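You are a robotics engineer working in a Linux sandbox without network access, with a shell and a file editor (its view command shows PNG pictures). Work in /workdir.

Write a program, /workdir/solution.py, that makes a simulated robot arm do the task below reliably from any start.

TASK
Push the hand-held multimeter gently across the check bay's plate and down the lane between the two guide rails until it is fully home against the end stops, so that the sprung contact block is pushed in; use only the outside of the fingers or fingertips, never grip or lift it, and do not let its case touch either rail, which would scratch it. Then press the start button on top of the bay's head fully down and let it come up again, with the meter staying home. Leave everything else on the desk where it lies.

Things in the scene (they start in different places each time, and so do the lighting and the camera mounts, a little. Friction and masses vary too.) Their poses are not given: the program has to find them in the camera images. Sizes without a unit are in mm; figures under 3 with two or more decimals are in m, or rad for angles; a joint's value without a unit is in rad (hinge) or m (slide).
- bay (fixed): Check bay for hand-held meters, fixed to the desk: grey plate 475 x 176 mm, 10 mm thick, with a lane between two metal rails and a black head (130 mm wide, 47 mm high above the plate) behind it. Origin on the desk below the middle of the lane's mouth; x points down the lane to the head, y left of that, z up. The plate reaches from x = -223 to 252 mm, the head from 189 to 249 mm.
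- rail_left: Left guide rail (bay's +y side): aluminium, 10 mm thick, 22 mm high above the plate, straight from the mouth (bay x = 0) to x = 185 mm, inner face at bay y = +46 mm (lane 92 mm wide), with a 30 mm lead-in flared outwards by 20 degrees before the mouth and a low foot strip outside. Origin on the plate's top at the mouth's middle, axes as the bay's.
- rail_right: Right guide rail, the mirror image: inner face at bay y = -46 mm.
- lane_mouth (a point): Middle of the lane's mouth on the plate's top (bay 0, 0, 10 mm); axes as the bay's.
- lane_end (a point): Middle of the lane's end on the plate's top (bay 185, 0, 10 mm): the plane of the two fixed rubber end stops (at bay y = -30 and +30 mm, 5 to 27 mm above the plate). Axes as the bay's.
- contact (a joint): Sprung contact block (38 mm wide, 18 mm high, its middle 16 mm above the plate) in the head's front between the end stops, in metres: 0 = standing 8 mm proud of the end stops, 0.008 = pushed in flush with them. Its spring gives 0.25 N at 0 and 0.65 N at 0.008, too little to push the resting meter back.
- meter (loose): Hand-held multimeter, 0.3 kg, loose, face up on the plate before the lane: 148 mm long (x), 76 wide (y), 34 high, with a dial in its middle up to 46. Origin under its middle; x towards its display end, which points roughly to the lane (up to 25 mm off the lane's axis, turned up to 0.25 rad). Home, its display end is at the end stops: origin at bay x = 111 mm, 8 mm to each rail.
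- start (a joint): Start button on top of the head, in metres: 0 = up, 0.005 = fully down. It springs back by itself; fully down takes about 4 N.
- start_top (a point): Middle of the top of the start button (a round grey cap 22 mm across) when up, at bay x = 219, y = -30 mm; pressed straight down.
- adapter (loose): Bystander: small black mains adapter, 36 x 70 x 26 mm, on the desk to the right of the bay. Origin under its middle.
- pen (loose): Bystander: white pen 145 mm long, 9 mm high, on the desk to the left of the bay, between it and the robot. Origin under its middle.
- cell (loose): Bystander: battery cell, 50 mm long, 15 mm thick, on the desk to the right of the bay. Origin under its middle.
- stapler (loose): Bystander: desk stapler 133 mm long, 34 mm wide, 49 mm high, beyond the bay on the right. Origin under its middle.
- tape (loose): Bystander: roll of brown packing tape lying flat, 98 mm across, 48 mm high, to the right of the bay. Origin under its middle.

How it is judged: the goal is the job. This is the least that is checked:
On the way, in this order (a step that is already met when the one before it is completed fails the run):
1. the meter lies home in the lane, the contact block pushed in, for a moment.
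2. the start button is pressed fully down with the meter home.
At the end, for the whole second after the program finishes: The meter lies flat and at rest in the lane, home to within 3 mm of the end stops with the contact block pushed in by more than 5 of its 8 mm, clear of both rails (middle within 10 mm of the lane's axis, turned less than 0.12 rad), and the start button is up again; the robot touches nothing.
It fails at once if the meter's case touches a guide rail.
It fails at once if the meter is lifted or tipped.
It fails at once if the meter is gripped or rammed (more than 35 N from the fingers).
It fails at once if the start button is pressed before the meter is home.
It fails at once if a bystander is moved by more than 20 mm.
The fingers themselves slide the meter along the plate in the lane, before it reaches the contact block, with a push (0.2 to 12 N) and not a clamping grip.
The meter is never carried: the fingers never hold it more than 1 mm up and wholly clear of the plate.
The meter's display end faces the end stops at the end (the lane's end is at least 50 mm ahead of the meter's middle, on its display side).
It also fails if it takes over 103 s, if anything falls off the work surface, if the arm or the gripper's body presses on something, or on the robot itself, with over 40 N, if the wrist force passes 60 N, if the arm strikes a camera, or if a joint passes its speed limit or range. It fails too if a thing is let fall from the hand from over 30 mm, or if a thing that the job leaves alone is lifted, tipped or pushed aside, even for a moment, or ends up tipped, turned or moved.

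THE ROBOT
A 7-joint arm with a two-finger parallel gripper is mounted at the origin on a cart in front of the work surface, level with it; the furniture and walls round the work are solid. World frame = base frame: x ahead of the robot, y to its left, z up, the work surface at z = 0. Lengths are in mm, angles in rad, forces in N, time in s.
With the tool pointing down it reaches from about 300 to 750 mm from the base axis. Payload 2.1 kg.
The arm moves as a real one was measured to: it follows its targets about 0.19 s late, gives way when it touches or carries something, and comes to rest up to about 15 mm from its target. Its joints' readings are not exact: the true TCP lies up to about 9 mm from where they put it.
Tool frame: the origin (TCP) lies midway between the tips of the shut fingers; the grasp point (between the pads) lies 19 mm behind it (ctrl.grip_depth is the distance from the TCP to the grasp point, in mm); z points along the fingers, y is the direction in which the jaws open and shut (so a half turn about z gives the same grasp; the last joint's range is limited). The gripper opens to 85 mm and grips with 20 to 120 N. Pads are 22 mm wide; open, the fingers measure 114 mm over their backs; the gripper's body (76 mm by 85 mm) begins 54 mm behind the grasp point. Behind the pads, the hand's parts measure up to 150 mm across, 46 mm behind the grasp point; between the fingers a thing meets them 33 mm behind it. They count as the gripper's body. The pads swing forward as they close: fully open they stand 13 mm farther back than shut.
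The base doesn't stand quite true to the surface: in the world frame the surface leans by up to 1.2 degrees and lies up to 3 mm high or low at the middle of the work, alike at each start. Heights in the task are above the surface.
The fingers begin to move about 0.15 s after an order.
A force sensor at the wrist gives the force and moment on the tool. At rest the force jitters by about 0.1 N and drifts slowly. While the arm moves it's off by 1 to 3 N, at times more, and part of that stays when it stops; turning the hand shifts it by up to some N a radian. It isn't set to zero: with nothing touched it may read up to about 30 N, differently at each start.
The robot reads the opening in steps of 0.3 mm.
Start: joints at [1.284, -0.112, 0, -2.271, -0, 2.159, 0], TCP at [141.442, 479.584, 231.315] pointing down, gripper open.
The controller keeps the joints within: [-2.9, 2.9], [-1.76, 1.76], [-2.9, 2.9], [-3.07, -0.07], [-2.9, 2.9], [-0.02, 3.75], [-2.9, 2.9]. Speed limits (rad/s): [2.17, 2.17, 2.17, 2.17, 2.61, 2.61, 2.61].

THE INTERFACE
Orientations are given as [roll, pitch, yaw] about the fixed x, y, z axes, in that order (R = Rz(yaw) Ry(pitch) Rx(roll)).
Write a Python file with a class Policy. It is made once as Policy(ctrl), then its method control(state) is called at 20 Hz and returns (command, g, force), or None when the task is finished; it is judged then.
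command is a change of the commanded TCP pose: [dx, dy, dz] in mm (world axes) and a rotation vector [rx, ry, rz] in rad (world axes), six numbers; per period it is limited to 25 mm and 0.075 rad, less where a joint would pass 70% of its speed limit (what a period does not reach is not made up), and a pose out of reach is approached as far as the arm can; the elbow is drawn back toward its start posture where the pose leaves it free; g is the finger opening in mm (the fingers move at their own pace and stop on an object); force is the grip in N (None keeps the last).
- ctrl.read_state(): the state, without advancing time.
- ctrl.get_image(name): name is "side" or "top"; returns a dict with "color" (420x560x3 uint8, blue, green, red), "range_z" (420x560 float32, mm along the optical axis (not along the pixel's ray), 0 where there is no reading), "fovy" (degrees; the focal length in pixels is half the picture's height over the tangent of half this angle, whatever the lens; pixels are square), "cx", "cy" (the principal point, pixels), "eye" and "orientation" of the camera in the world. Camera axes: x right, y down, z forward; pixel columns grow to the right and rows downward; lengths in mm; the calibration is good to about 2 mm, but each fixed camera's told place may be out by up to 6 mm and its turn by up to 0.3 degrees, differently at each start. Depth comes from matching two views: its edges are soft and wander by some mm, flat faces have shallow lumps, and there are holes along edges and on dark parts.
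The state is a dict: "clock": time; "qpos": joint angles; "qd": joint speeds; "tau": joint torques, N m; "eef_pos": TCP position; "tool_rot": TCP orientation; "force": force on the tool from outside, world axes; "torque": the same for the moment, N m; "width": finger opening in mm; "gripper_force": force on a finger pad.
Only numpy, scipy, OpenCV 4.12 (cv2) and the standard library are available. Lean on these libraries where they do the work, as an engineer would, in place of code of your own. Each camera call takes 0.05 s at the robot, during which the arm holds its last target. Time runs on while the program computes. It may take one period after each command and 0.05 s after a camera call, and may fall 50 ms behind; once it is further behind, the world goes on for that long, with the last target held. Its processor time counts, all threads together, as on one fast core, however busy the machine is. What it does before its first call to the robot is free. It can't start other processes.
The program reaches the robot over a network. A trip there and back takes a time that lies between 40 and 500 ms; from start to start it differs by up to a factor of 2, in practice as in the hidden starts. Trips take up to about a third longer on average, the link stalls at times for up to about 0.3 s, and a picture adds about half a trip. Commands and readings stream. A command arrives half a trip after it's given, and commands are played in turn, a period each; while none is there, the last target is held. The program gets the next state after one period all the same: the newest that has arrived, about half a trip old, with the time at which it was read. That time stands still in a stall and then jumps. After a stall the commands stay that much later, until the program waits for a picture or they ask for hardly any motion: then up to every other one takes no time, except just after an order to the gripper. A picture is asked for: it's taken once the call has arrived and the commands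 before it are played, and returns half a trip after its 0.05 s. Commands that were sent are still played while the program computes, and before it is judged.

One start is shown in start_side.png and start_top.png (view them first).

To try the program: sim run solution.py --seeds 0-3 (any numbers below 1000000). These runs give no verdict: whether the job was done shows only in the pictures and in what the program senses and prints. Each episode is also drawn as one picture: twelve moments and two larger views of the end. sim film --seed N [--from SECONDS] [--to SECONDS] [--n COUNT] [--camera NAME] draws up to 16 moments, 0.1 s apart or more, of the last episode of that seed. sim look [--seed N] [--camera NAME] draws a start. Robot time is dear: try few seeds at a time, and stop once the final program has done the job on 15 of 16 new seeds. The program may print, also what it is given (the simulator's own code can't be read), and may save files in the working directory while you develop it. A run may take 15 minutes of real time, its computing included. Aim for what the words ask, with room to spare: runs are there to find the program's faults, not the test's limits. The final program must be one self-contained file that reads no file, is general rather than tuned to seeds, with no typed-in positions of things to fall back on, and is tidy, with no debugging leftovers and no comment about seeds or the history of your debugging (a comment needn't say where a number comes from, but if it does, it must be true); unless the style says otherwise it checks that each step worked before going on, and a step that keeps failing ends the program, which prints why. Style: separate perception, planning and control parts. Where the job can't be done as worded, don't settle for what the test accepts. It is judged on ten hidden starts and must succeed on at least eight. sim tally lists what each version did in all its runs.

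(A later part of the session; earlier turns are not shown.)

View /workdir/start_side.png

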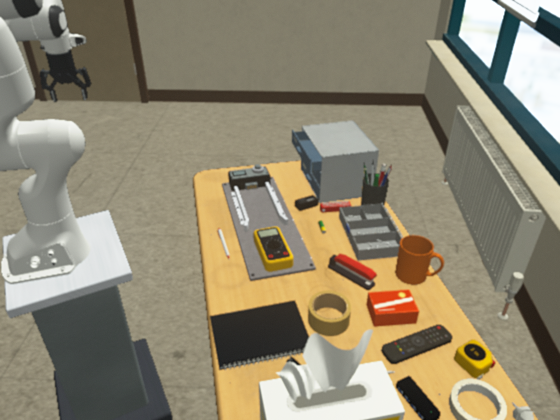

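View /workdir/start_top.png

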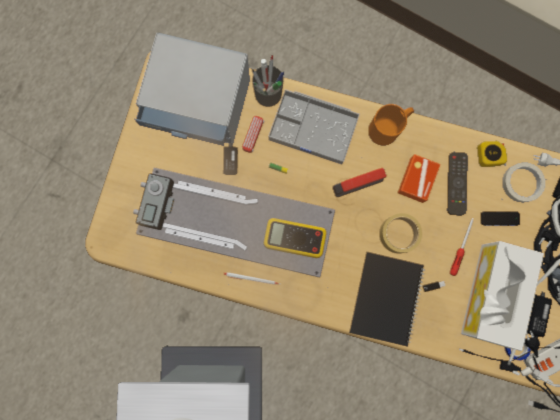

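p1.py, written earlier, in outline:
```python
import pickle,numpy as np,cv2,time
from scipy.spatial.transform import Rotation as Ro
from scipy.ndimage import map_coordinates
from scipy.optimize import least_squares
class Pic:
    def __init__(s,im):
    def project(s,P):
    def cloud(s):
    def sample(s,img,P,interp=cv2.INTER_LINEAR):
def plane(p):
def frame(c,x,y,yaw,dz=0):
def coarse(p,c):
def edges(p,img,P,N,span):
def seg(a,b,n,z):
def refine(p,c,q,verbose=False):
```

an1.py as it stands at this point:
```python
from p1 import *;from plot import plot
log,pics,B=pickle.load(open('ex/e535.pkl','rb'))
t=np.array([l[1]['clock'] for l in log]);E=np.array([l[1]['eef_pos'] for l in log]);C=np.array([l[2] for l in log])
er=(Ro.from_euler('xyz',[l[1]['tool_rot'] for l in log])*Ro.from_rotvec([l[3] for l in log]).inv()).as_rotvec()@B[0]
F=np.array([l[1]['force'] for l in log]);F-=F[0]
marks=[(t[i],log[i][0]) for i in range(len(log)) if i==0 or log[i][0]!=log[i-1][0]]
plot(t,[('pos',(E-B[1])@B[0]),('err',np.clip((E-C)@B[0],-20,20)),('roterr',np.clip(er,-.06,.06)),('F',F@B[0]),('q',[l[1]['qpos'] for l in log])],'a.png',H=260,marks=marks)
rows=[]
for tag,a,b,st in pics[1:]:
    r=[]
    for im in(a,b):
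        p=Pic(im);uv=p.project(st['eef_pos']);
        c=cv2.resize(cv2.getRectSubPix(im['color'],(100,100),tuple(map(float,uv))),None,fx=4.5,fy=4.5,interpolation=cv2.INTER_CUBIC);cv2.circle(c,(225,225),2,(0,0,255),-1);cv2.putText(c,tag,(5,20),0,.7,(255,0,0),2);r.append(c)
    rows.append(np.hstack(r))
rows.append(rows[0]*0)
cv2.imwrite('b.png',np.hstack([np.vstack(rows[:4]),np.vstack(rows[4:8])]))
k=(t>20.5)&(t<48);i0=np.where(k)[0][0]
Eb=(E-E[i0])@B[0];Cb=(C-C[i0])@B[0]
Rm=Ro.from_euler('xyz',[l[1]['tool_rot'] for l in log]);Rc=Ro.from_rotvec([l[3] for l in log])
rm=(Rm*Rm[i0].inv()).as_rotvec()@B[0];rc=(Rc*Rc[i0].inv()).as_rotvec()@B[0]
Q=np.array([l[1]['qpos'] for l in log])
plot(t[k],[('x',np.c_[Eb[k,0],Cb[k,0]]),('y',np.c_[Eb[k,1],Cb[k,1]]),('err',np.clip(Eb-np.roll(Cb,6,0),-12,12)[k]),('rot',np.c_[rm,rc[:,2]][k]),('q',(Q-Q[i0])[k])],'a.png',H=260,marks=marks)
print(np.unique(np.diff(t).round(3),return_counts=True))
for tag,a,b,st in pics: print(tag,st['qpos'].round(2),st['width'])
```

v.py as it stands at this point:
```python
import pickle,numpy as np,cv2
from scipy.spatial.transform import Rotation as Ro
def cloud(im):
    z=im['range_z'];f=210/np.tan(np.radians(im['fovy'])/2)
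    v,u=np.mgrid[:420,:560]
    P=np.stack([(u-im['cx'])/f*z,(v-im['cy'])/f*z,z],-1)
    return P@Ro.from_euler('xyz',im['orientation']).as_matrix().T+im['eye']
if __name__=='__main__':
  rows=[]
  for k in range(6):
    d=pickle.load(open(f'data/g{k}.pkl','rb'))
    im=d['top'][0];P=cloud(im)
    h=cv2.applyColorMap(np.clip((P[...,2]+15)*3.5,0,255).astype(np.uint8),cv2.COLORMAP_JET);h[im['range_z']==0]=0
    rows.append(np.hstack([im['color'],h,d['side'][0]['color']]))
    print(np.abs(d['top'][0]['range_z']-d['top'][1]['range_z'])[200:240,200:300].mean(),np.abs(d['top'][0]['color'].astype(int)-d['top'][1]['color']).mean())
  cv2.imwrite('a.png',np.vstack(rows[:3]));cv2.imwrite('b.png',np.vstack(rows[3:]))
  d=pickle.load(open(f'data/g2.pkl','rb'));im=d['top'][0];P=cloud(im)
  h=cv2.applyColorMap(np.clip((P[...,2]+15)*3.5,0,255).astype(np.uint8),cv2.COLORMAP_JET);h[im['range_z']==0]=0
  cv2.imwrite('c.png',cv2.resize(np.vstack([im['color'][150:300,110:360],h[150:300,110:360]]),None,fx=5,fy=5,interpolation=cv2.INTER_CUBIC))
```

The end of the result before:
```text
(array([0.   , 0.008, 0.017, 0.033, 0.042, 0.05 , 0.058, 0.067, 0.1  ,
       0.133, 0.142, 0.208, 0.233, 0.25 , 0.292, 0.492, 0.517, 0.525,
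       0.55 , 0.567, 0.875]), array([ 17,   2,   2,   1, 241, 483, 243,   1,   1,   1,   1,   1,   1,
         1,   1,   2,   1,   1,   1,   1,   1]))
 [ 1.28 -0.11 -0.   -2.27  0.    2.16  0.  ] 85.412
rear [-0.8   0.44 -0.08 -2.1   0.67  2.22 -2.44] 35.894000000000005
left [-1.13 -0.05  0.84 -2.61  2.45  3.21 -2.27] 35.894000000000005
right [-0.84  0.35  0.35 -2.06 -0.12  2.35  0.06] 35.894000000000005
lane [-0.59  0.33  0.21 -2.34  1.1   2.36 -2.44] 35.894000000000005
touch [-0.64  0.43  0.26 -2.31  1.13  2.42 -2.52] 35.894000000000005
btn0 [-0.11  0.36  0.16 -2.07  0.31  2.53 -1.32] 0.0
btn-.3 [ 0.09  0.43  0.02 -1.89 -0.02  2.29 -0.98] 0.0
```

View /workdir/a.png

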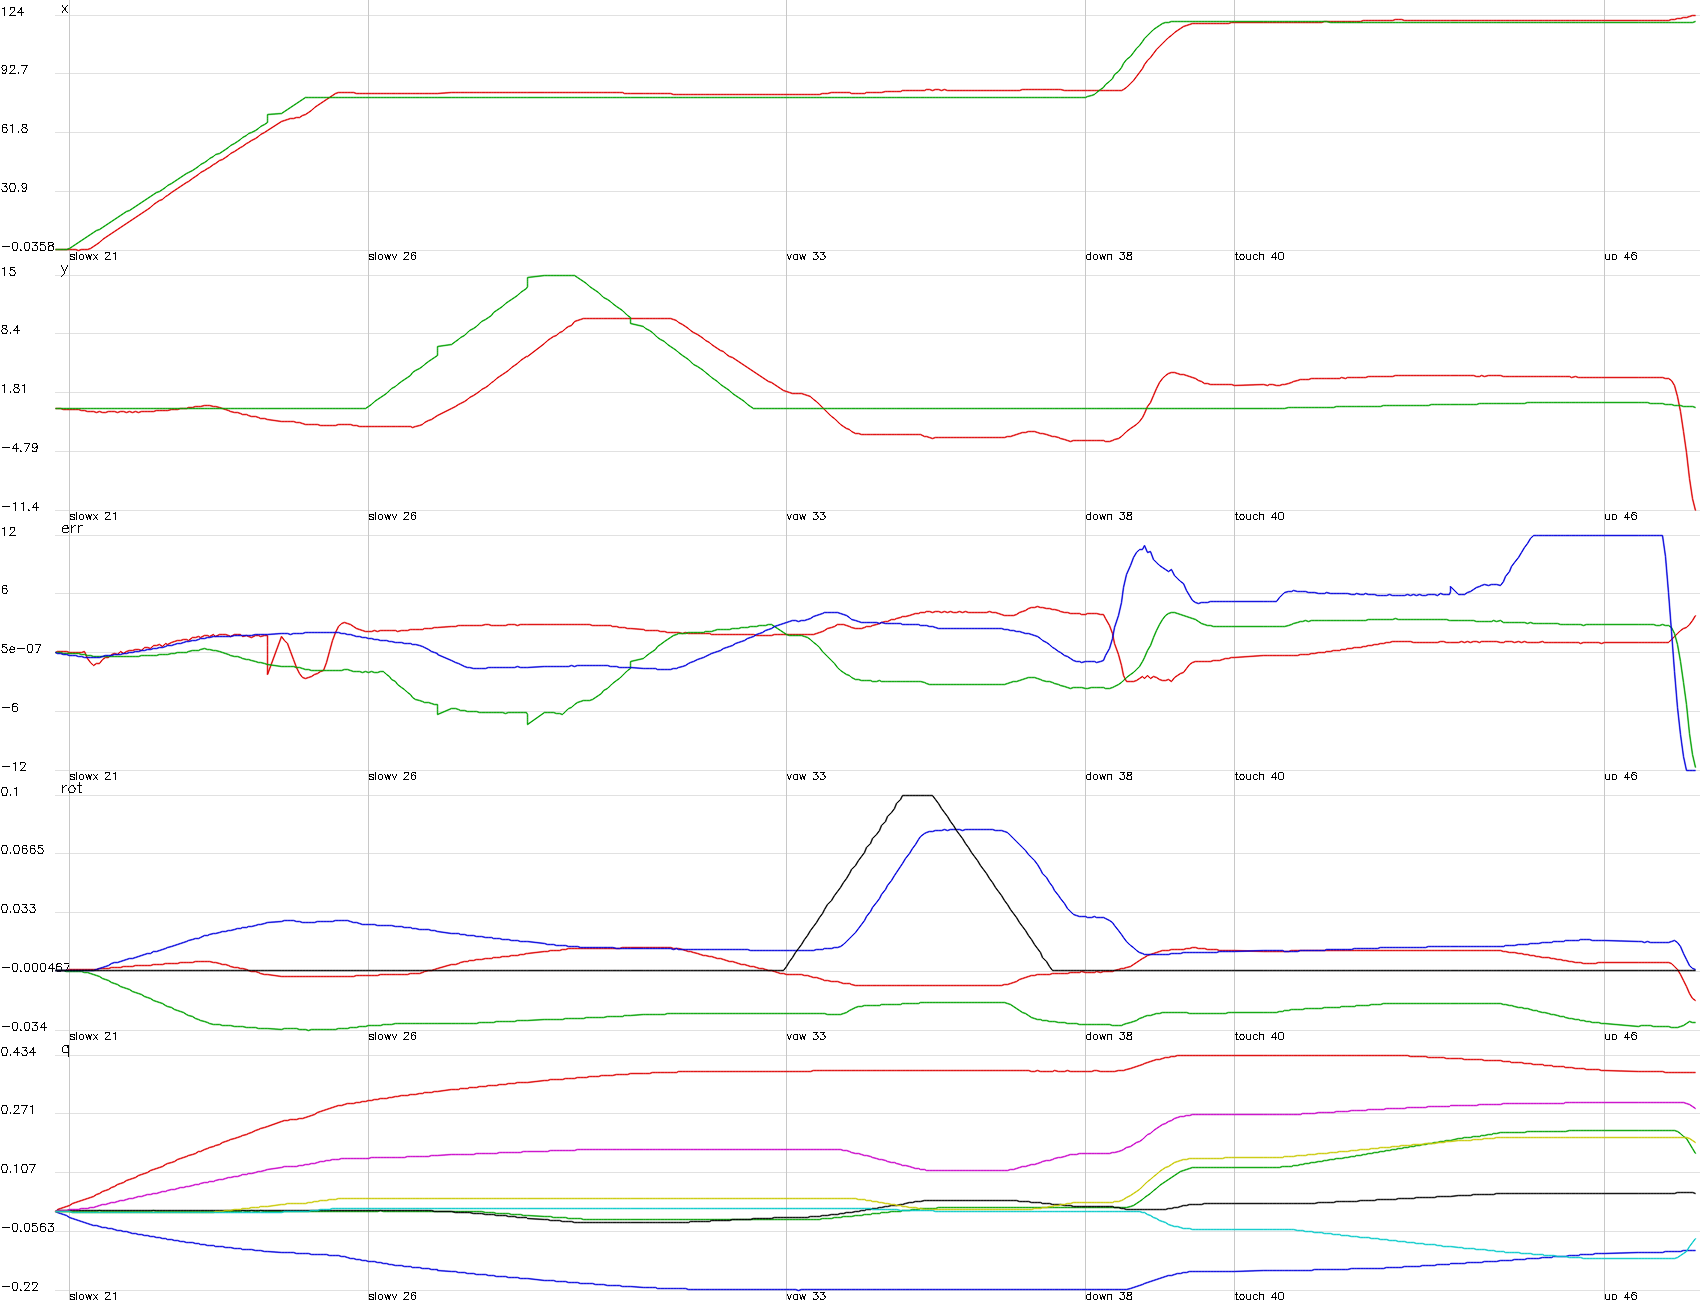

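```bash
cd /workdir; cat > an2.py <<'E'
from p1 import *
log,pics,B=pickle.load(open('ex/e535.pkl','rb'))
bg=Pic(pics[0][1]);out=[]
for tag,a,b,st in pics:
    if tag not in('rear','lane','touch'):continue
    p=Pic(a);R=Ro.from_euler('xyz',st['tool_rot']).as_matrix()
    ey=R[:,1];ex=np.cross([0,0,1],ey);ex/=np.linalg.norm(ex)
    X,Y=np.meshgrid(np.arange(-40,30,.2),np.arange(-50,50,.2))
    G=st['eef_pos']+X[...,None]*ex+Y[...,None]*ey
    c=p.sample(p.color,G,cv2.INTER_CUBIC);d=p.sample(np.clip(1-p.color.sum(2)/bg.color.sum(2),0,1),G,cv2.INTER_CUBIC)
    im=np.vstack([c,np.dstack([d*255]*3)]);im[:,200::50]=(0,0,255);im[250::500]=(0,0,255);out.append(im)
    print(tag,(st['eef_pos']-B[1])@B[0],np.median(p.color.sum(2)/bg.color.sum(2)),np.arccos(-R[2,2]))
cv2.imwrite('a.png',np.hstack(out).clip(0,255).astype(np.uint8))
for k in range(6):
    d=pickle.load(open(f'data/g{k}.pkl','rb'));p=Pic(d['top'][0])
    c=plane(p);q,_=refine(p,c,coarse(p,c)[1:]);R,o=frame(c,*q)
    b,g,r=np.moveaxis(p.color,-1,0);ye=np.minimum(r,g)-b
    X,Y=np.meshgrid(np.arange(-235,0,1.),np.arange(-88,88,1.))
    m=p.sample(ye,np.stack([X,Y,0*X+44],-1)@R.T+o);pts=np.c_[X[m>110],Y[m>110]].astype(np.float32)
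    (x,y),(w,h),a=cv2.minAreaRect(pts);a=np.radians(a if w>h else a-90)
    M=Ro.from_euler('z',a).as_matrix();res=[]
    for A,Bb,n in[((-55,30),(55,30),(0,1)),((-55,-30),(55,-30),(0,-1)),((65,-20),(65,20),(1,0)),((-65,-20),(-65,20),(-1,0))]:
        P,N=seg(A,Bb,n,44);of,s=edges(p,ye,(P@M.T+[x,y,0])@R.T+o,N@M.T@R.T,8);oo,_=edges(p,-ye,((P+8*N)@M.T+[x,y,0])@R.T+o,N@M.T@R.T,8);res.append((of.mean(),oo.mean(),of.std(),s.mean()))
    res=np.array(res);print(np.round([x,y,a,w,h,m.max(),np.median(ye[200:260,340:380])],2),'inner',(res[0,0]+res[1,0])/2+30,(res[2,0]+res[3,0])/2+65,'outer',(res[0,1]+res[1,1])/2+38,(res[2,1]+res[3,1])/2+73,res[:,2].round(2),res[:,3].round(), 'xc',(res[2]-res[3])[:2]/2)
E
python3 an2.py
```

View /workdir/a.png

```text
rear [-245.1833666     3.82338054   40.60862287] 0.97979796 0.5227441017196544
lane [45.36508012 52.91475276 50.63646709] 1.0 0.7437916892748785
touch [46.35567685 53.74802877 14.36022296] 1.0 0.7512559579592005
[-1.3838e+02 -2.7700e+00 -1.7000e-01  7.1680e+01  1.4253e+02  1.7989e+02
  5.4000e+01] inner 29.629505196467047 64.72942873820153 outer 36.48857303332229 71.900237882579 [0.26 0.09 0.19 0.17] [21. 19. 18. 21.] xc [-0.07794598 -0.01017391]
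[-1.3451e+02 -3.3000e+00 -4.0000e-02  7.2670e+01  1.4365e+02  1.8003e+02
  6.1000e+01] inner 29.677859551792096 64.65175220429182 outer 36.828034041305436 72.24048366679379 [0.24 0.15 0.12 0.19] [22. 21. 19. 20.] xc [ 0.35854581 -0.02424716]
[-1.2423e+02  2.0940e+01  1.2000e-01  1.4299e+02  7.1800e+01  1.8235e+02
  5.6000e+01] inner 29.632177479230034 64.63299584864137 outer 36.50663049985859 72.01995310695973 [0.25 0.18 0.14 0.22] [21. 20. 20. 19.] xc [-0.23378993 -0.18962905]
[-128.62   12.03   -0.22   71.96  143.01  179.21   54.  ] inner 29.57280419881725 64.53579259983225 outer 36.497993503629104 72.0202185415939 [0.19 0.16 0.19 0.18] [20. 20. 19. 21.] xc [-0.09479209 -0.0088337 ]
[-139.7    -5.     -0.22   72.56  143.03  170.27   48.  ] inner 29.574282252880423 64.47083089433164 outer 36.908542737305794 72.2647343554095 [0.23 0.16 0.2  0.22] [19. 19. 18. 19.] xc [0.45806856 0.14982039]
[-1.3047e+02  2.3480e+01 -1.3000e-01  7.2380e+01  1.4299e+02  1.6990e+02
  5.1000e+01] inner 29.57475800646647 64.565834026665 outer 36.76172569470514 72.17422754613952 [0.3  0.14 0.15 0.21] [19. 20. 18. 20.] xc [-0.0061591   0.11720135]
```

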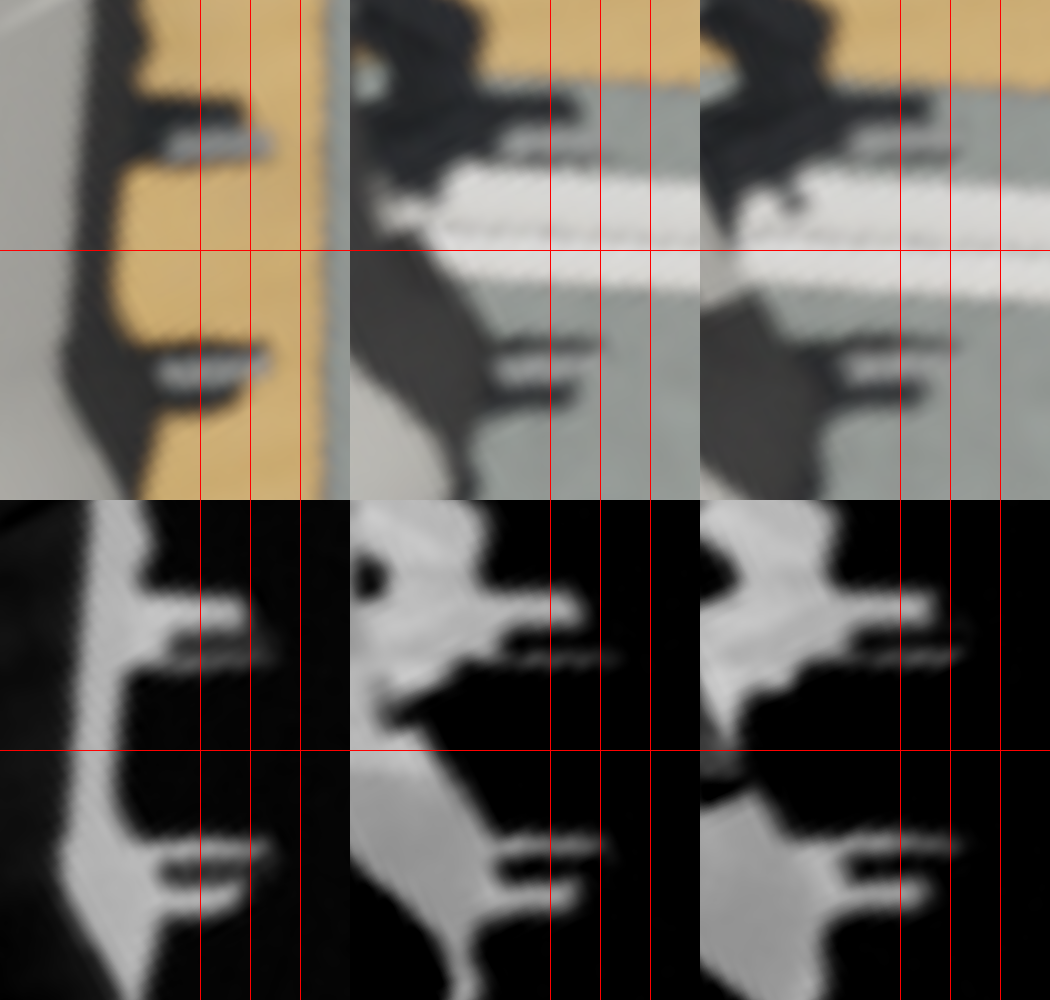

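```bash
cd /workdir; cat > solution.py <<'E'
"""Push the multimeter home in its check bay, then press the start button.

Perception finds the bay and registers both cameras to it, so that everything else is
measured in the bay's frame. Planning turns a meter pose into a pose for the fingers.
Control makes the compliant arm follow those poses. Policy strings the steps together.

Lengths are in mm, angles in rad, forces in N. A meter pose is (x, y, yaw) and a hand pose
is (x, y, z, yaw, lean), both in the bay's frame.
"""
from collections import deque

import cv2
import numpy as np
from scipy.optimize import least_squares, lsq_linear
from scipy.spatial.transform import Rotation

# The bay; heights are above the desk.
PLATE_BACK, PLATE_FRONT, PLATE_HALF_WIDTH, PLATE_Z = -223.0, 252.0, 88.0, 10.0
LANE_HALF_WIDTH, LANE_END, RAIL_Z = 46.0, 185.0, 32.0
LEAD_IN_START, LEAD_IN_SLOPE = -28.0, np.tan(np.radians(20.0))
HEAD_BACK, HEAD_FRONT, HEAD_HALF_WIDTH, HEAD_Z = 189.0, 249.0, 65.0, 57.0
BUTTON_XY, BUTTON_TRAVEL = (219.0, -30.0), 5.0

# The meter; its face is the dark panel inside the yellow rim.
METER_HALF_LENGTH, METER_HALF_WIDTH, METER_Z = 74.0, 38.0, 44.0
FACE_HALF_LENGTH, FACE_HALF_WIDTH = 64.8, 29.7
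HOME_X = LANE_END - METER_HALF_LENGTH

# The gripper.
PAD_HALF_WIDTH, FULL_OPENING, OPEN_SETBACK, GRIP_FORCE = 11.0, 85.0, 13.0, 20.0

PERIOD = 0.05
TIME_LIMIT = 99.0


class StepFailed(Exception):
    """A step did not work and cannot be put right."""


def planar(angle):
    """2 x 2 rotation matrix."""
    c, s = np.cos(angle), np.sin(angle)
    return np.array([[c, -s], [s, c]])


class Frame:
    """A rigid frame, given by its axes (columns) and origin in a parent frame."""

    def __init__(self, axes, origin):
        self.axes, self.origin = np.array(axes, float), np.array(origin, float)

    def to_parent(self, points):
        return points @ self.axes.T + self.origin

    def to_local(self, points):
        return (points - self.origin) @ self.axes

    def moved(self, x, y, z, yaw):
        """This frame, shifted along its own axes and turned about its own z."""
        turn = Rotation.from_euler("z", yaw).as_matrix()
        return Frame(self.axes @ turn, self.to_parent(np.array([x, y, z])))


WORLD = Frame(np.eye(3), np.zeros(3))


# ---------------------------------------------------------------------------------------
# Perception
# ---------------------------------------------------------------------------------------

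class Picture:
    """One camera image, addressed by 3-D points."""

    def __init__(self, image):
        blue, green, red = cv2.split(image["color"].astype(np.float32))
        self.brightness = (red + green + blue) / 3
        self.warmth = red - blue
        self.yellowness = np.minimum(red, green) - blue
        self.is_wood = self.warmth > 0.22 * red
        self.depth = image["range_z"]
        self.focal = len(self.depth) / 2 / np.tan(np.radians(image["fovy"]) / 2)
        self.centre = np.array([image["cx"], image["cy"]])
        self.camera = Frame(Rotation.from_euler("xyz", image["orientation"]).as_matrix(),
                            image["eye"])

    def project(self, frame, points):
        seen = self.camera.to_local(frame.to_parent(points))
        return seen[..., :2] / seen[..., 2:] * self.focal + self.centre

    def sample(self, channel, frame, grid):
        """Values of an image channel at a 2-D grid of points given in `frame`."""
        pixels = self.project(frame, grid).astype(np.float32)
        return cv2.remap(channel, pixels, None, cv2.INTER_CUBIC)

    def cloud(self):
        """World point of every pixel."""
        rows, cols = np.indices(self.depth.shape)
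        rays = np.dstack([(cols - self.centre[0]) / self.focal,
                          (rows - self.centre[1]) / self.focal, np.ones(rows.shape)])
        return self.camera.to_parent(rays * self.depth[..., None])


def level_grid(xs, ys, z):
    x, y = np.meshgrid(xs, ys)
    return np.dstack([x, y, np.full(x.shape, z)])


def model_edge(start, end, z, normal):
    """Points along a level straight edge, and the edge's normal at each."""
    count = int(np.hypot(*np.subtract(end, start)) / 3) + 1
    points = np.column_stack([np.linspace(start, end, count), np.full(count, z)])
    return points, np.tile([*normal, 0.0], (count, 1))


def find_edges(picture, channel, frame, points, normals, span, contrast):
    """Look along each normal for the steepest rise of `channel`.

    Returns, for the rises of at least `contrast` per mm: the model point, the pixel of the
    rise, and the vector that turns a pixel error into mm across the edge.
    """
    along = np.arange(-span, span + 0.25, 0.5)
    profiles = picture.sample(channel, frame, points[:, None] + normals[:, None] * along[:, None])
    slope = np.gradient(profiles, along, axis=1)
    peak = slope.max(axis=1)
    near_peak = np.abs(along - along[slope.argmax(axis=1)][:, None]) < 4.0
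    weight = np.maximum(slope - 0.3 * peak[:, None], 0) * near_peak
    found = points + normals * (weight @ along / (weight.sum(axis=1) + 1e-9))[:, None]
    pixels = picture.project(frame, found)
    tangent = picture.project(frame, found + np.cross(normals, [0, 0, 1])) - pixels
    across = tangent[:, ::-1] * [1, -1]
    across /= np.sum(across * (picture.project(frame, found + normals) - pixels), axis=1)[:, None]
    clear = peak >= contrast
    return points[clear], pixels[clear], across[clear]


def fit_to_edges(picture, edges, frame_of, guess):
    """Parameters for which `frame_of` lays the model on the edges, and the points that fit."""
    points, pixels, across = edges
    if len(points) < 10:
        return guess, points[:0]

    def misfit(parameters):
        return np.sum((picture.project(frame_of(parameters), points) - pixels) * across, axis=1)

    rough = least_squares(misfit, guess, loss="soft_l1", x_scale="jac", max_nfev=15)
    fine = least_squares(misfit, rough.x, loss="cauchy", f_scale=0.6, x_scale="jac", max_nfev=8)
    return fine.x, points[np.abs(fine.fun) < 1.5]


def find_desk(picture):
    """A frame in the desk's surface, from the depth of the bare wood within reach."""
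    cloud = picture.cloud()
    wood = cloud[picture.is_wood & (picture.depth > 0) & (np.abs(cloud[..., 2]) < 30)
                 & (np.hypot(cloud[..., 0], cloud[..., 1]) < 800)]
    if len(wood) < 1000:
        raise StepFailed("the desk is not in view")
    terms = np.column_stack([wood[:, :2], np.ones(len(wood))])
    flat = np.ones(len(wood), bool)
    for tolerance in (12, 8, 6, 6):
        plane = np.linalg.lstsq(terms[flat], wood[flat, 2], rcond=None)[0]
        flat = np.abs(terms @ plane - wood[:, 2]) < tolerance
    return Frame(Rotation.from_rotvec([plane[1], -plane[0], 0]).as_matrix(), [0, 0, plane[2]])


def search_bay(picture, desk):
    """Rough frame of the bay: the best match of its relief and greyness on the desk."""
    cell, radius, relief = 5.0, 56, 30.0
    height = np.where(picture.depth > 0, desk.to_local(picture.cloud())[..., 2], 0)
    height = cv2.medianBlur(height.astype(np.float32), 3)
    grey = (~picture.is_wood & (height > -15)).astype(np.float32)
    grid = level_grid(np.arange(0, 1050, cell), np.arange(-750, 750, cell), 20.0)
    scene = picture.sample(np.dstack([np.clip(height, 0, 60) / relief, grey]), desk, grid)
    offsets = np.arange(-radius, radius + 1) * cell
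    patch = level_grid(offsets, offsets, 0.0)[..., :2]
    matches = []
    for yaw in np.arange(-np.pi, np.pi, 0.06):
        x, y = np.moveaxis(patch @ planar(yaw), -1, 0)
        y = np.abs(y)
        plate = (x > PLATE_BACK) & (x < PLATE_FRONT) & (y < PLATE_HALF_WIDTH)
        rails = (x > LEAD_IN_START) & (x < LANE_END) & (np.abs(y - LANE_HALF_WIDTH - 5) < 7)
        head = (x > HEAD_BACK) & (x < HEAD_FRONT) & (y < HEAD_HALF_WIDTH)
        meter = (x > PLATE_BACK + 25) & (x < LEAD_IN_START - 30) & (y < METER_HALF_WIDTH)
        window = (x > PLATE_BACK - 20) & (x < PLATE_FRONT + 20) & (y < PLATE_HALF_WIDTH + 20)
        model = np.dstack([(10 * plate + 15 * rails + 47 * head + 25 * meter) / relief,
                           plate & ~meter])
        model = ((model - model[window].mean(axis=0)) * window[..., None]).astype(np.float32)
        scores = cv2.matchTemplate(scene, model, cv2.TM_CCORR) / np.sum(model ** 2)
        _, score, _, (col, row) = cv2.minMaxLoc(scores)
        matches.append((score, *grid[row + radius, col + radius, :2], yaw))
    score, x, y, yaw = max(matches)
    if score < 0.55:
        raise StepFailed("the bay is not in view")
    return desk.moved(x, y, 0.0, yaw)


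def register_bay(picture, bay):
    """The bay's frame as this camera sees it, from the plate's outline against the desk."""
    side = PLATE_HALF_WIDTH
    outline = [model_edge((PLATE_BACK, 8 - side), (PLATE_BACK, side - 8), PLATE_Z, (-1, 0))]
    for sign in (1, -1):
        outline += [
            model_edge((PLATE_BACK + 8, sign * side), (LANE_END, sign * side), PLATE_Z, (0, sign)),
            model_edge((PLATE_FRONT, sign * (side - 13)), (PLATE_FRONT, sign * (side - 4)),
                       PLATE_Z, (1, 0))]
    points, normals = map(np.vstack, zip(*outline))
    # Where the camera sees the plate's side, the outline is that side's lower edge.
    points[np.sum((bay.to_local(picture.camera.origin) - points) * normals, axis=1) > 0, 2] = 0
    for span in (30, 12, 6):
        edges = find_edges(picture, picture.warmth, bay, points, normals, span, 2.5)
        shift, fitting = fit_to_edges(picture, edges, lambda p: bay.moved(*p), np.zeros(4))
        bay = bay.moved(*shift)
    if len(fitting) < 0.5 * len(points):
        raise StepFailed("the plate's outline does not fit the picture")
    return bay


class View:
    """A fixed camera, registered to the bay, with a picture of the scene without the hand."""

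    def __init__(self, ctrl, name, rough_bay=None):
        self.ctrl, self.name = ctrl, name
        self.background = self.take()
        if rough_bay is None:
            rough_bay = search_bay(self.background, find_desk(self.background))
        self.bay = register_bay(self.background, rough_bay)

    def take(self):
        return Picture(self.ctrl.get_image(self.name))

    def find_meter(self):
        """The meter's pose in the first picture, starting from its rim's bounding box."""
        grid = level_grid(np.arange(PLATE_BACK - 10, LEAD_IN_START + 20),
                          np.arange(-PLATE_HALF_WIDTH, PLATE_HALF_WIDTH), METER_Z)
        yellow = self.background.sample(self.background.yellowness, self.bay, grid)
        rim = grid[yellow > 0.7 * yellow.max(), :2].astype(np.float32)
        (x, y), _, degrees = cv2.minAreaRect(rim)
        guess = np.array([x, y, np.radians((degrees + 45) % 90 - 45)])
        meter = self.fit_meter(self.background, guess)
        if meter is None:
            raise StepFailed("the meter is not on the plate before the lane")
        return meter

    def track_meter(self, guess):
        """The meter's pose now, given its pose to within about 20 mm."""
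        for _ in range(3):
            meter = self.fit_meter(self.take(), guess)
            if meter is not None:
                return meter
        raise StepFailed(f"the {self.name} camera has lost the meter")

    def fit_meter(self, picture, pose):
        """Fit the outline of the meter's face; None if too little of it shows."""
        length, width = FACE_HALF_LENGTH, FACE_HALF_WIDTH
        outline = []
        for sign in (1, -1):
            outline += [
                model_edge((9 - length, sign * width), (length - 9, sign * width), 0, (0, sign)),
                model_edge((sign * length, 9 - width), (sign * length, width - 9), 0, (sign, 0))]
        points, normals = map(np.vstack, zip(*outline))

        def face(p):
            return self.bay.moved(p[0], p[1], METER_Z, p[2])

        for span in (24, 8):
            edges = find_edges(picture, picture.yellowness, face(pose), points, normals, span, 12)
            pose, fitting = fit_to_edges(picture, edges, face, pose)
        on_ends = np.count_nonzero(np.abs(fitting[:, 0]) > length - 1)
        return pose if on_ends >= 5 and len(fitting) - on_ends >= 20 else None

    def fingertip_error(self, picture, tip):
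        """Where the shut, upright fingers end, relative to `tip`, across the line of sight."""
        cell, reach = 0.5, 50.0
        sight = tip - self.bay.to_local(self.background.camera.origin)
        sight /= np.linalg.norm(sight)
        right = np.cross(sight, [0, 0, 1])
        right /= np.linalg.norm(right)
        down = np.cross(sight, right)
        u, v = np.meshgrid(*[np.arange(-reach, reach + cell, cell)] * 2)
        darkening = np.clip(1 - picture.brightness / (self.background.brightness + 1), 0, 1)
        scene = picture.sample(darkening, self.bay, tip + u[..., None] * right + v[..., None] * down)

        half = 40
        u, v = np.meshgrid(*[np.arange(-half, half + 1) * cell] * 2)
        # Seen from above, the pads' near edge shows a little below the TCP.
        finger = ((np.abs(u) < PAD_HALF_WIDTH) & (v < 3.0)).astype(np.float32)
        scores = cv2.matchTemplate(scene, cv2.GaussianBlur(finger, (0, 0), 2.0 / cell),
                                   cv2.TM_CCOEFF_NORMED)
        _, score, _, (col, row) = cv2.minMaxLoc(scores)
        if score < 0.8:
            raise StepFailed(f"the {self.name} camera cannot find the fingertips")
        return ((col + half) * cell - reach) * right + ((row + half) * cell - reach) * down, sight


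# ---------------------------------------------------------------------------------------
# Planning
# ---------------------------------------------------------------------------------------

JAWS_ALONG, JAWS_ACROSS = -np.pi / 2, -np.pi  # hand yaws that keep the wrist mid-range
TRAVEL_Z = 90.0        # clears the meter's dial, the head and the button
TIP_CLEARANCE = 9.0    # between the fingertips and the plate while pushing
APPROACH_GAP = 14.0    # between the fingers and the meter when they come down beside it
PUSH_OPENING = 38.0    # both fingers bear on the flat of the meter's rear end
PUSH_LEAN = 0.5        # leans the hand back, out of the top camera's view of the meter
AIM_TOLERANCE = 5.0    # how far off the axis the meter's nose may be for a push from behind


def nose_offset(meter):
    """How far the middle of the display end lies left of the lane's axis."""
    return meter[1] + METER_HALF_LENGTH * np.sin(meter[2])


def rail_clearance(meter):
    """Least sideways gap between the meter's long sides and the rails."""
    along = np.linspace(-METER_HALF_LENGTH, METER_HALF_LENGTH, 38)
    sides = level_grid(along, [-METER_HALF_WIDTH, METER_HALF_WIDTH], 0.0)[..., :2]
    x, y = (sides.reshape(-1, 2) @ planar(meter[2]).T + meter[:2]).T
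    gaps = LANE_HALF_WIDTH + LEAD_IN_SLOPE * np.maximum(-x, 0) - np.abs(y)
    return gaps[x > LEAD_IN_START - 4].min(initial=np.inf)


def side_pusher(meter, side, gap):
    """Hand pose with the open fingers in line with the lane, `gap` from the meter's side."""
    reach = METER_HALF_WIDTH / np.cos(meter[2]) + (FULL_OPENING / 2 + 8) * abs(np.tan(meter[2]))
    return np.array([meter[0], meter[1] + side * (reach + PAD_HALF_WIDTH + gap),
                     PLATE_Z + TIP_CLEARANCE + 3 - OPEN_SETBACK, JAWS_ALONG, 0.0])


def rear_pusher(meter, gap=0.0):
    """Hand pose with both fingertips square behind the meter, `gap` from its rear end."""
    behind = METER_HALF_LENGTH + PAD_HALF_WIDTH * np.cos(PUSH_LEAN) + gap
    return np.array([*(meter[:2] - planar(meter[2]) @ [behind, 0]),
                     PLATE_Z + TIP_CLEARANCE + PAD_HALF_WIDTH * np.sin(PUSH_LEAN),
                     JAWS_ACROSS + meter[2], PUSH_LEAN])


def steer(meter):
    """The meter's next pose on its way down the lane.

    Quasi-static pushing: the meter stays square against both fingers as long as the push
    acts between them (`lever`) and within the friction cone (`slant`). Within those bounds,
    choose the push that best brings both its ends to the axis.
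    """
    friction_radius, max_slant, max_lever, correction = 65.0, 0.3, PUSH_OPENING / 2, 0.75
    arm = METER_HALF_LENGTH
    ends = meter[1] + np.array([arm, -arm]) * np.sin(meter[2])
    step = 8.0 if np.abs(ends).max() > 3.0 else 13.0
    turn = -np.array([arm, 1.0]) / friction_radius ** 2  # yaw per mm, by slant and lever
    drift = np.array([1.0, 0.0]) + np.outer([arm, -arm], turn)  # of nose and tail, per mm
    wanted = -correction * ends / step - np.sin(meter[2])
    priority = np.array([3.0, 1.0])
    limits = np.array([max_slant, max_lever])
    push = lsq_linear(drift * priority[:, None], wanted * priority, (-limits, limits), "bvls").x
    yaw_change = step * turn @ push
    shift = planar(meter[2] + yaw_change / 2) @ [step, step * push[0]]
    return meter + [*shift, yaw_change]


# ---------------------------------------------------------------------------------------
# Control
# ---------------------------------------------------------------------------------------

def hand_rotation(pose):
    return Rotation.from_euler("xyz", [np.pi, pose[4], pose[3]])


class Arm:
    """Follows hand poses given in the bay's frame. Its motions are generators of commands.

    Joint friction leaves the arm short of its target, so the error against the (delayed)
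    reference is integrated into a correction that is added to the target.
    """

    LAG = 0.33   # s from giving a command to reading its result
    GAIN = 0.08  # share of the error added to the correction per period

    def __init__(self, state, bay):
        self.bay = Frame(bay.axes, bay.origin)
        self.bay_rotation = Rotation.from_matrix(bay.axes)
        self.opening = FULL_OPENING
        self.forces = deque(maxlen=4)
        self.update(state)
        self.target = np.array(state["eef_pos"], float), Rotation.from_euler("xyz", state["tool_rot"])
        self.reference = self.measured(yaw_near=0.0)
        self.correction = np.zeros(6)
        self.history = deque([(state["clock"], self.reference)], maxlen=40)

    def update(self, state):
        self.state = state
        self.forces.append(np.asarray(state["force"]) @ self.bay.axes)

    def force(self):
        """Smoothed wrist force along the bay's axes, with the sensor's offset in it."""
        return np.mean(self.forces, axis=0)

    def rotation(self):
        return self.bay_rotation.inv() * Rotation.from_euler("xyz", self.state["tool_rot"])

    def measured(self, yaw_near=None):
        """The hand pose that the joints report."""
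        near = self.reference[3] if yaw_near is None else yaw_near
        _, lean, yaw = self.rotation().as_euler("xyz")
        return np.array([*self.bay.to_local(np.asarray(self.state["eef_pos"])),
                         near + (yaw - near + np.pi) % (2 * np.pi) - np.pi, lean])

    def calibrate(self, error):
        """Take into account that the hand really is `error` from where it was thought to be."""
        self.bay = self.bay.moved(*-error, 0.0)
        shift = np.r_[error, 0, 0]
        self.reference = self.reference + shift
        self.history = deque(((t, pose + shift) for t, pose in self.history), maxlen=40)

    def command(self, pose, soft_axis=None):
        """One period's command toward `pose`; errors along `soft_axis` are not corrected."""
        self.reference = np.array(pose, float)
        now = self.state["clock"]
        self.history.append((now, self.reference))
        times, poses = zip(*self.history)
        expected = np.array([np.interp(now - self.LAG, times, p) for p in np.transpose(poses)])
        error = np.r_[expected[:3] - self.measured()[:3],
                      (hand_rotation(expected) * self.rotation().inv()).as_rotvec()]
        if soft_axis is not None:
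            error[soft_axis] = 0.0
        # In fast motion the error is mostly the uncertainty of the lag.
        lead = np.linalg.norm((self.reference - expected) * [1, 1, 1, 150, 150])
        self.correction += self.GAIN * error / (1 + (lead / 15.0) ** 2)

        position = self.bay.to_parent(self.reference[:3] + self.correction[:3])
        rotation = (self.bay_rotation * Rotation.from_rotvec(self.correction[3:])
                    * hand_rotation(self.reference))
        change = np.r_[position - self.target[0], (rotation * self.target[1].inv()).as_rotvec()]
        self.target = position, rotation
        return change

    def hold(self, seconds, soft_axis=None):
        for _ in range(round(seconds / PERIOD)):
            yield self.command(self.reference, soft_axis)

    def move(self, goal, speed=150.0, force_limit=20.0, soft_axis=None):
        """Go straight to `goal` at a mean `speed`, starting and ending gently."""
        start, rest_force = self.reference, self.force()
        way = np.asarray(goal) - start
        seconds = max(np.linalg.norm(way[:3]) / speed, np.abs(way[3:]).max() / 0.7, 0.25)
        for phase in np.linspace(0, 1, int(np.ceil(seconds / PERIOD)) + 1)[1:]:
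            if np.linalg.norm(self.force() - rest_force) > force_limit:
                raise StepFailed("the hand met unexpected resistance")
            yield self.command(start + way * phase ** 2 * (3 - 2 * phase), soft_axis)

    def settle(self, tolerance=1.5):
        """Wait until the hand has reached its reference and the fingers their opening."""
        rest_force = self.force()
        for tick in range(round(3.0 / PERIOD)):
            miss = np.linalg.norm((self.measured() - self.reference) * [1, 1, 1, 60, 30])
            if tick >= 6 and miss < tolerance and abs(self.state["width"] - self.opening) < 2:
                return
            if np.linalg.norm(self.force() - rest_force) > 8.0:
                raise StepFailed("the hand met unexpected resistance")
            yield self.command(self.reference)
        if miss > 3 * tolerance or abs(self.state["width"] - self.opening) >= 2:
            raise StepFailed("the hand does not reach its pose")

    def press(self, axis, sign, speed, force, limit):
        """Creep along a bay axis until it resists with `force`, at most as far as `limit`.

        The force has to last once the arm is at rest, as the reading is off during motion.
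        Returns the (position, resisting force) readings taken on the way.
        """
        rest_force, readings = self.force()[axis], []

        def read():
            readings.append((self.measured()[axis], sign * (rest_force - self.force()[axis])))
            return readings[-1][1]

        step = np.eye(5)[axis] * sign * speed * PERIOD
        while read() < force:
            while read() < force:
                if sign * (self.reference[axis] - limit) > 0:
                    raise StepFailed("the fingers met nothing where they should have")
                yield self.command(self.reference + step, axis)
            for command in self.hold(0.5, axis):
                read()
                yield command
        return np.array(readings)


# ---------------------------------------------------------------------------------------
# The task
# ---------------------------------------------------------------------------------------

class Policy:
    def __init__(self, ctrl):
        self.ctrl = ctrl
        self.arm = self.top = self.side = self.meter = None
        self.steps = self.run()

    def control(self, state):
        if self.arm is not None:
            if state["clock"] <= self.arm.state["clock"]:  # no news: the link has stalled
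                return np.zeros(6), self.arm.opening, GRIP_FORCE
            self.arm.update(state)
        command = next(self.steps, None)
        return None if command is None else (command, self.arm.opening, GRIP_FORCE)

    def run(self):
        try:
            self.survey()
            for step in (self.calibrate_hand, self.aim_meter, self.push_down_lane,
                         self.seat_meter, self.press_button):
                for command in step():
                    if self.arm.state["clock"] > TIME_LIMIT:
                        raise StepFailed("time has run out")
                    yield command
            print("Done: the meter is home and the start button has been pressed.")
        except StepFailed as failure:
            print(f"Stopped: {failure}.")
            if self.arm is not None:
                yield from self.withdraw()

    def look_at_meter(self, view, guess=None):
        self.meter = view.track_meter(self.meter if guess is None else guess)
        self.arm.update(self.ctrl.read_state())

    def survey(self):
        self.top = View(self.ctrl, "top")
        self.side = View(self.ctrl, "side", self.top.bay)
        self.meter = self.top.find_meter()
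        self.arm = Arm(self.ctrl.read_state(), self.top.bay)

    def withdraw(self):
        """Draw the hand back along its own axis, away from whatever it touches."""
        back = hand_rotation(self.arm.reference).apply([0, 0, -60.0])
        yield from self.arm.move(self.arm.reference + [*back, 0, 0], 80.0, np.inf)
        yield from self.arm.hold(0.5)

    def come_down(self, pose, opening):
        """Rise to the travelling height, cross over and come down at `pose`."""
        arm = self.arm
        if arm.reference[2] < TRAVEL_Z - 1:
            yield from arm.move([*arm.reference[:2], TRAVEL_Z, *arm.reference[3:]], 100.0)
        arm.opening = opening
        yield from arm.move([*pose[:2], TRAVEL_Z, *pose[3:]])
        yield from arm.settle(4.0)
        yield from arm.move(pose + [0, 0, 4, 0, 0], 60.0, 8.0)
        yield from arm.move(pose, 15.0, 8.0)
        yield from arm.settle()

    def calibrate_hand(self):
        """Touch the plate in the empty lane and see where the fingertips really are."""
        arm = self.arm
        arm.opening = 0.0
        spot = np.array([LANE_END / 3, 0.0, PLATE_Z + 22, JAWS_ALONG, 0.0])
        yield from arm.move(spot + [0, 0, 120, 0, 0], 220.0)
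        yield from arm.move(spot, 110.0)
        yield from arm.settle(4.0)
        yield from arm.press(2, -1, 12.0, 3.0, PLATE_Z - 30)
        tip = np.array([*arm.measured()[:2], PLATE_Z])
        error, sight = self.side.fingertip_error(self.side.take(), tip)
        arm.calibrate(tip + error - sight * error[2] / sight[2] - arm.measured()[:3])

    def aim_meter(self):
        """Push on the meter's side until its nose lies on the lane's axis."""
        arm = self.arm
        for _ in range(3):
            if abs(nose_offset(self.meter)) <= AIM_TOLERANCE:
                return
            side = np.sign(nose_offset(self.meter))
            yield from self.come_down(side_pusher(self.meter, side, APPROACH_GAP), FULL_OPENING)
            for _ in range(12):
                left_to_go = side * nose_offset(self.meter)
                if left_to_go < 1.5:
                    break
                gap = side * (arm.measured() - side_pusher(self.meter, side, 0.0))[1]
                advance = max(gap - 3, 0) + min(0.7 * left_to_go, 12.0)
                yield from arm.move(arm.reference - [0, side * advance, 0, 0, 0], 25.0, 10.0)
                yield from arm.hold(0.4)
                self.look_at_meter(self.side)
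            yield from arm.move(arm.reference + [0, side * APPROACH_GAP, 0, 0, 0], 40.0)
            yield from arm.hold(0.2)
            self.look_at_meter(self.side)
        if abs(nose_offset(self.meter)) > AIM_TOLERANCE:
            raise StepFailed("the meter cannot be aimed at the lane")

    def reach_rear(self):
        """Come down behind the meter and close in until it starts to slide."""
        arm = self.arm
        yield from self.come_down(rear_pusher(self.meter, APPROACH_GAP), PUSH_OPENING)
        self.look_at_meter(self.top)
        start = self.meter
        for gap in np.arange(0.0, -17.0, -4.0):
            yield from arm.move(rear_pusher(start, gap), 25.0, 10.0)
            yield from arm.hold(0.35)
            self.look_at_meter(self.top)
            if self.meter[0] > start[0] + 0.7:
                return
        raise StepFailed("the fingers do not reach the meter")

    def push_down_lane(self):
        """Steer the meter, one short push and one picture at a time, nearly to the contact block."""
        arm = self.arm
        yield from self.reach_rear()
        yaw_trim, idle = 0.0, 0
        while self.meter[0] < HOME_X - 22:
            before, goal = self.meter, steer(self.meter)
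            if rail_clearance(goal) < 1.5:
                raise StepFailed("another push would bring the meter against a rail")
            # Carry over where the fingers really bear on the meter.
            offset = arm.measured() - rear_pusher(before)
            yaw_trim = np.clip(yaw_trim + 0.3 * (offset[3] - yaw_trim), -0.04, 0.04)
            yield from arm.move(rear_pusher(goal) + [*offset[:2], 0, yaw_trim, 0], 24.0, 10.0)
            yield from arm.hold(0.3)
            self.look_at_meter(self.top, goal)
            idle = idle + 1 if self.meter[0] < before[0] + 2 else 0
            if idle >= 3:
                raise StepFailed("the meter does not follow the fingers")

    def seat_meter(self):
        """Ease the meter against the end stops, back off, and check that it stays there."""
        arm = self.arm
        home = np.array([HOME_X, 0.0, 0.0])
        for force in (4.0, 6.0):
            yield from arm.hold(0.3)
            yield from arm.press(0, 1, 7.0, force, rear_pusher(home)[0] + 25)
            yield from arm.move(arm.reference - [10, 0, 0, 0, 0], 15.0, soft_axis=0)
            yield from arm.move(arm.reference - [12, 0, 0, 0, 0], 40.0)
            yield from arm.hold(0.3)
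            self.look_at_meter(self.top, home)
            if self.meter[0] > HOME_X - 2.0 and rail_clearance(self.meter) > 1.0:
                return
        raise StepFailed("the meter does not go home")

    def press_button(self):
        """Press the button to its stop, let it up, and check that the meter has not moved."""
        arm = self.arm
        above = np.array([*BUTTON_XY, TRAVEL_Z, JAWS_ALONG, 0.0])
        yield from arm.move([*arm.reference[:2], TRAVEL_Z + 10, *arm.reference[3:]], 100.0)
        arm.opening = 0.0
        yield from arm.move(above)
        for _ in range(2):
            yield from arm.settle(2.5)
            picture = self.side.take()
            arm.update(self.ctrl.read_state())
            arm.calibrate(self.side.fingertip_error(picture, arm.measured()[:3])[0])
            yield from arm.move(above - [0, 0, 12, 0, 0], 25.0)
            yield from arm.settle()
            readings = yield from arm.press(2, -1, 7.0, 8.0, HEAD_Z - 20)
            yield from arm.move(above, 35.0, soft_axis=2)
            break
        yield from arm.hold(0.8)
        self.look_at_meter(self.side)
E
cat > dev_tail.py <<'E'

import pickle as _pk
_P=Policy
class _C:
    def __init__(s,c,o):s.c=c;s.o=o
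    def get_image(s,n):
        im=s.c.get_image(n);s.o.pics.append((s.o.tag,n,{k:(v if k!='range_z' or len(s.o.pics)<2 else None) for k,v in im.items()},s.c.read_state()));return im
    def read_state(s):return s.c.read_state()
class Policy(_P):
    def __init__(s,c):
        s.pics=[];s.log=[];s.looks=[];s.tag='survey';s.cals=[]
        for n in('calibrate_hand','aim_meter','reach_rear','seat_meter','press_button','withdraw'):
            def w(f=getattr(s,n),n=n):
                s.tag=n;r=yield from f()
                if n=='reach_rear':s.tag='push'
                return r
            setattr(s,n,w)
        super().__init__(_C(c,s))
    def survey(s):
        super().survey();s.m0=s.meter.copy();f=s.arm.calibrate
        def cal(e):s.cals.append(np.round(e,1));f(e)
        s.arm.calibrate=cal
    def look_at_meter(s,v,g=None):
        super().look_at_meter(v,g);s.looks.append((s.arm.state['clock'],s.tag,v.name,s.meter.copy(),s.arm.measured(),g))
    def control(s,st):
        r=super().control(st);a=s.arm
        if a:s.log.append((s.tag,dict(st),a.measured(),a.reference.copy(),np.array(st['force'])@a.bay.axes,a.correction.copy()))
        if r is None:
            nm='ex/r_%d_%d.pkl'%(s.top.bay.origin[0]*10,-s.top.bay.origin[1]*10)
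            _pk.dump(dict(log=s.log,pics=s.pics,looks=s.looks,top=(s.top.bay.axes,s.top.bay.origin),side=(s.side.bay.axes,s.side.bay.origin),m0=s.m0),open(nm,'wb'))
            L=[l for l in s.looks if l[2]=='top']
            print(nm,'m0',s.m0.round(2),'cal',*s.cals)
            if L:print('minclear %.1f'%min(rail_clearance(l[3]) for l in L),'home',L[-1][3].round(3),'last',s.looks[-1][3].round(3))
        return r
E
cat > t1.py <<'E'
import pickle,time,numpy as np,solution as S
class C:
    def __init__(s,d):s.d=d
    def get_image(s,n):return s.d[n][0]
for k in range(6):
    c=C(pickle.load(open(f'data/g{k}.pkl','rb')));t=time.process_time()
    top=S.View(c,'top');side=S.View(c,'side',top.bay);m=top.find_meter();t1=time.process_time();m2=side.track_meter(m+[8,10,.1])
    print(top.bay.origin.round(1),(side.bay.origin-top.bay.origin).round(1),m.round(3),(m2-m).round(3),t1-t,time.process_time()-t1)
    p=top.background
    for y in(46,-46):
        P,N=S.model_edge((8,y),(170,y),32,(0,np.sign(y)));e=S.find_edges(p,p.brightness,top.bay,P,N,5,1);r=((e[1]-p.project(top.bay,e[0]))*e[2]).sum(1);print('   rail',r[:15].mean().round(2),r[-15:].mean().round(2),end='')
    print()
for m in([-125,-13,.25],[-125,20,-.25],[-120,5,0],[-120,-2,.1],[-120,23,-.25]):
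    m=np.array(m,float);cl=[]
    while m[0]<0:m=S.steer(m);cl.append(S.rail_clearance(m))
    print(m.round(2),np.round(cl,1))
E
python3 t1.py
```

```text
[ 504.4 -136.3   -4.7] [ 7.7 14.3 -8.2] [-138.521   -3.493   -0.167] [-1.915  0.009 -0.005] 0.5329024040000001 0.011245283999999911
   rail 0.73 0.81   rail 1.39 1.35
[522.6 -66.4 -12.5] [ 15.9  12.3 -10.4] [-1.33776e+02 -4.20700e+00 -4.60000e-02] [-0.684 -0.409  0.001] 0.5078215950000002 0.009986383999999848
   rail 0.37 0.43   rail 1.26 1.36
[ 536.2 -128.1   -6.4] [-1.6 13.  -5. ] [-1.23834e+02  2.04280e+01  1.15000e-01] [-1.443  0.479 -0.003] 0.5499279110000002 0.011371153999999883
   rail 0.31 0.47   rail 0.8 0.8
[ 518.7 -124.6   -8. ] [ 2.8 17.   0.6] [-128.073   11.405   -0.223] [-2.116  0.355  0.004] 0.524795992 0.010937173999999938
   rail 0.52 0.53   rail 1.1 1.19
[541.6 -85.1 -10.6] [ 1.2 12.3  4.9] [-138.882   -6.103   -0.227] [-2.689e+00  5.400e-02 -1.000e-03] 0.5285387130000001 0.011366943999999712
   rail 0.05 0.16   rail 0.88 0.72
[ 530.1 -135.1  -12. ] [5.4 3.2 1.9] [-130.22    22.716   -0.137] [-2.487e+00 -3.700e-02 -1.000e-03] 0.45497813400000053 0.010688894999999476
   rail 0.56 0.64   rail 0.89 0.8
[ 9.72 -0.    0.  ] [ inf  inf 17.8 15.1 10.5  8.   8.   8.   8.   8.   8.   8. ]
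[12.12  0.   -0.  ] [ inf 17.4 15.4 13.5 11.5  9.4  7.9  8.   8.   8.   8.   8.   8. ]
[13.  0. -0.] [ inf 18.  14.   9.4  8.   8.   8.   8.   8.   8.   8. ]
[ 4.85 -0.    0.  ] [ inf 16.7 12.3  8.   8.   8.   8.   8.   8.   8. ]
[11.64  0.   -0.  ] [ inf 14.9 13.  11.1  9.1  7.4  7.7  7.9  8.   8.   8.   8.   8. ]
```

```bash
cd /workdir; python3 - <<'E'
s=open('solution.py').read()
s=s.replace("""        self.warmth = red - blue
        self.yellowness = np.minimum(red, green) - blue
        self.is_wood = self.warmth > 0.22 * red
""","""        self.yellowness = np.minimum(red, green) - blue
        self.is_wood = red - blue > 0.22 * red
        # Undefined on the meter's yellow case, so that no edge of it passes for the plate's.
        self.woodiness = np.where(self.yellowness > 0.6 * red, np.float32("nan"), red - blue)
""").replace("picture.warmth","picture.woodiness")
open('solution.py','w').write(s)
E
python3 t1.py | head -12; cat > mk.sh <<'E'
cat solution.py dev_tail.py > dev.py
E
sh mk.sh; sim run dev.py --seeds 5
```

```text
[ 504.5 -136.2   -4.7] [ 7.7 14.3 -8.2] [-138.548   -3.49    -0.167] [-1.896  0.004 -0.006] 0.47504024200000006 0.009345103999999882
   rail 0.74 0.81   rail 1.39 1.34
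[522.6 -66.4 -12.5] [ 15.8  12.2 -10.2] [-1.33779e+02 -4.20800e+00 -4.60000e-02] [-0.722 -0.404  0.001] 0.4508002929999999 0.009859684000000035
   rail 0.37 0.42   rail 1.26 1.35
[ 536.2 -128.1   -6.4] [-1.6 13.  -5. ] [-1.23834e+02  2.04260e+01  1.15000e-01] [-1.445  0.477 -0.003] 0.4583741360000002 0.00954837399999997
   rail 0.31 0.47   rail 0.79 0.8
[ 518.7 -124.6   -8. ] [ 2.8 17.   0.6] [-128.073   11.405   -0.223] [-2.109  0.366  0.004] 0.485800217 0.010637413999999623
   rail 0.51 0.53   rail 1.1 1.19
[541.6 -85.  -10.5] [ 1.2 12.3  4.9] [-138.901   -6.099   -0.227] [-2.757e+00  7.300e-02 -1.000e-03] 0.5065273650000002 0.010932963999999767
   rail 0.06 0.16   rail 0.87 0.73
[ 530.1 -135.1  -12. ] [5.4 3.2 1.9] [-130.221   22.716   -0.137] [-2.488e+00 -3.800e-02 -1.000e-03] 0.5180270490000001 0.011147983999999944
   rail 0.56 0.64   rail 0.89 0.81
seed 5: ran (69.23 s, 0.61 s of it while the program computed)
  peaks (forces smoothed over 0.04 s; joint_speed as a share of its limit): {'wrist_N': 11.57, 'joint_speed': 0.25}
  printed:
    Done: the meter is home and the start button has been pressed.
    ex/r_5415_850.pkl m0 [-138.9    -6.1    -0.23] cal [  2.6   5.1 -14.6] [-0.  -0.5  0. ]
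    minclear 6.1 home [1.12334e+02 3.58000e-01 8.00000e-03] last [1.12621e+02 7.09000e-01 1.00000e-03]
seed 5 drawn, picture: /workdir/pics/film_8_5.png
1 run
```

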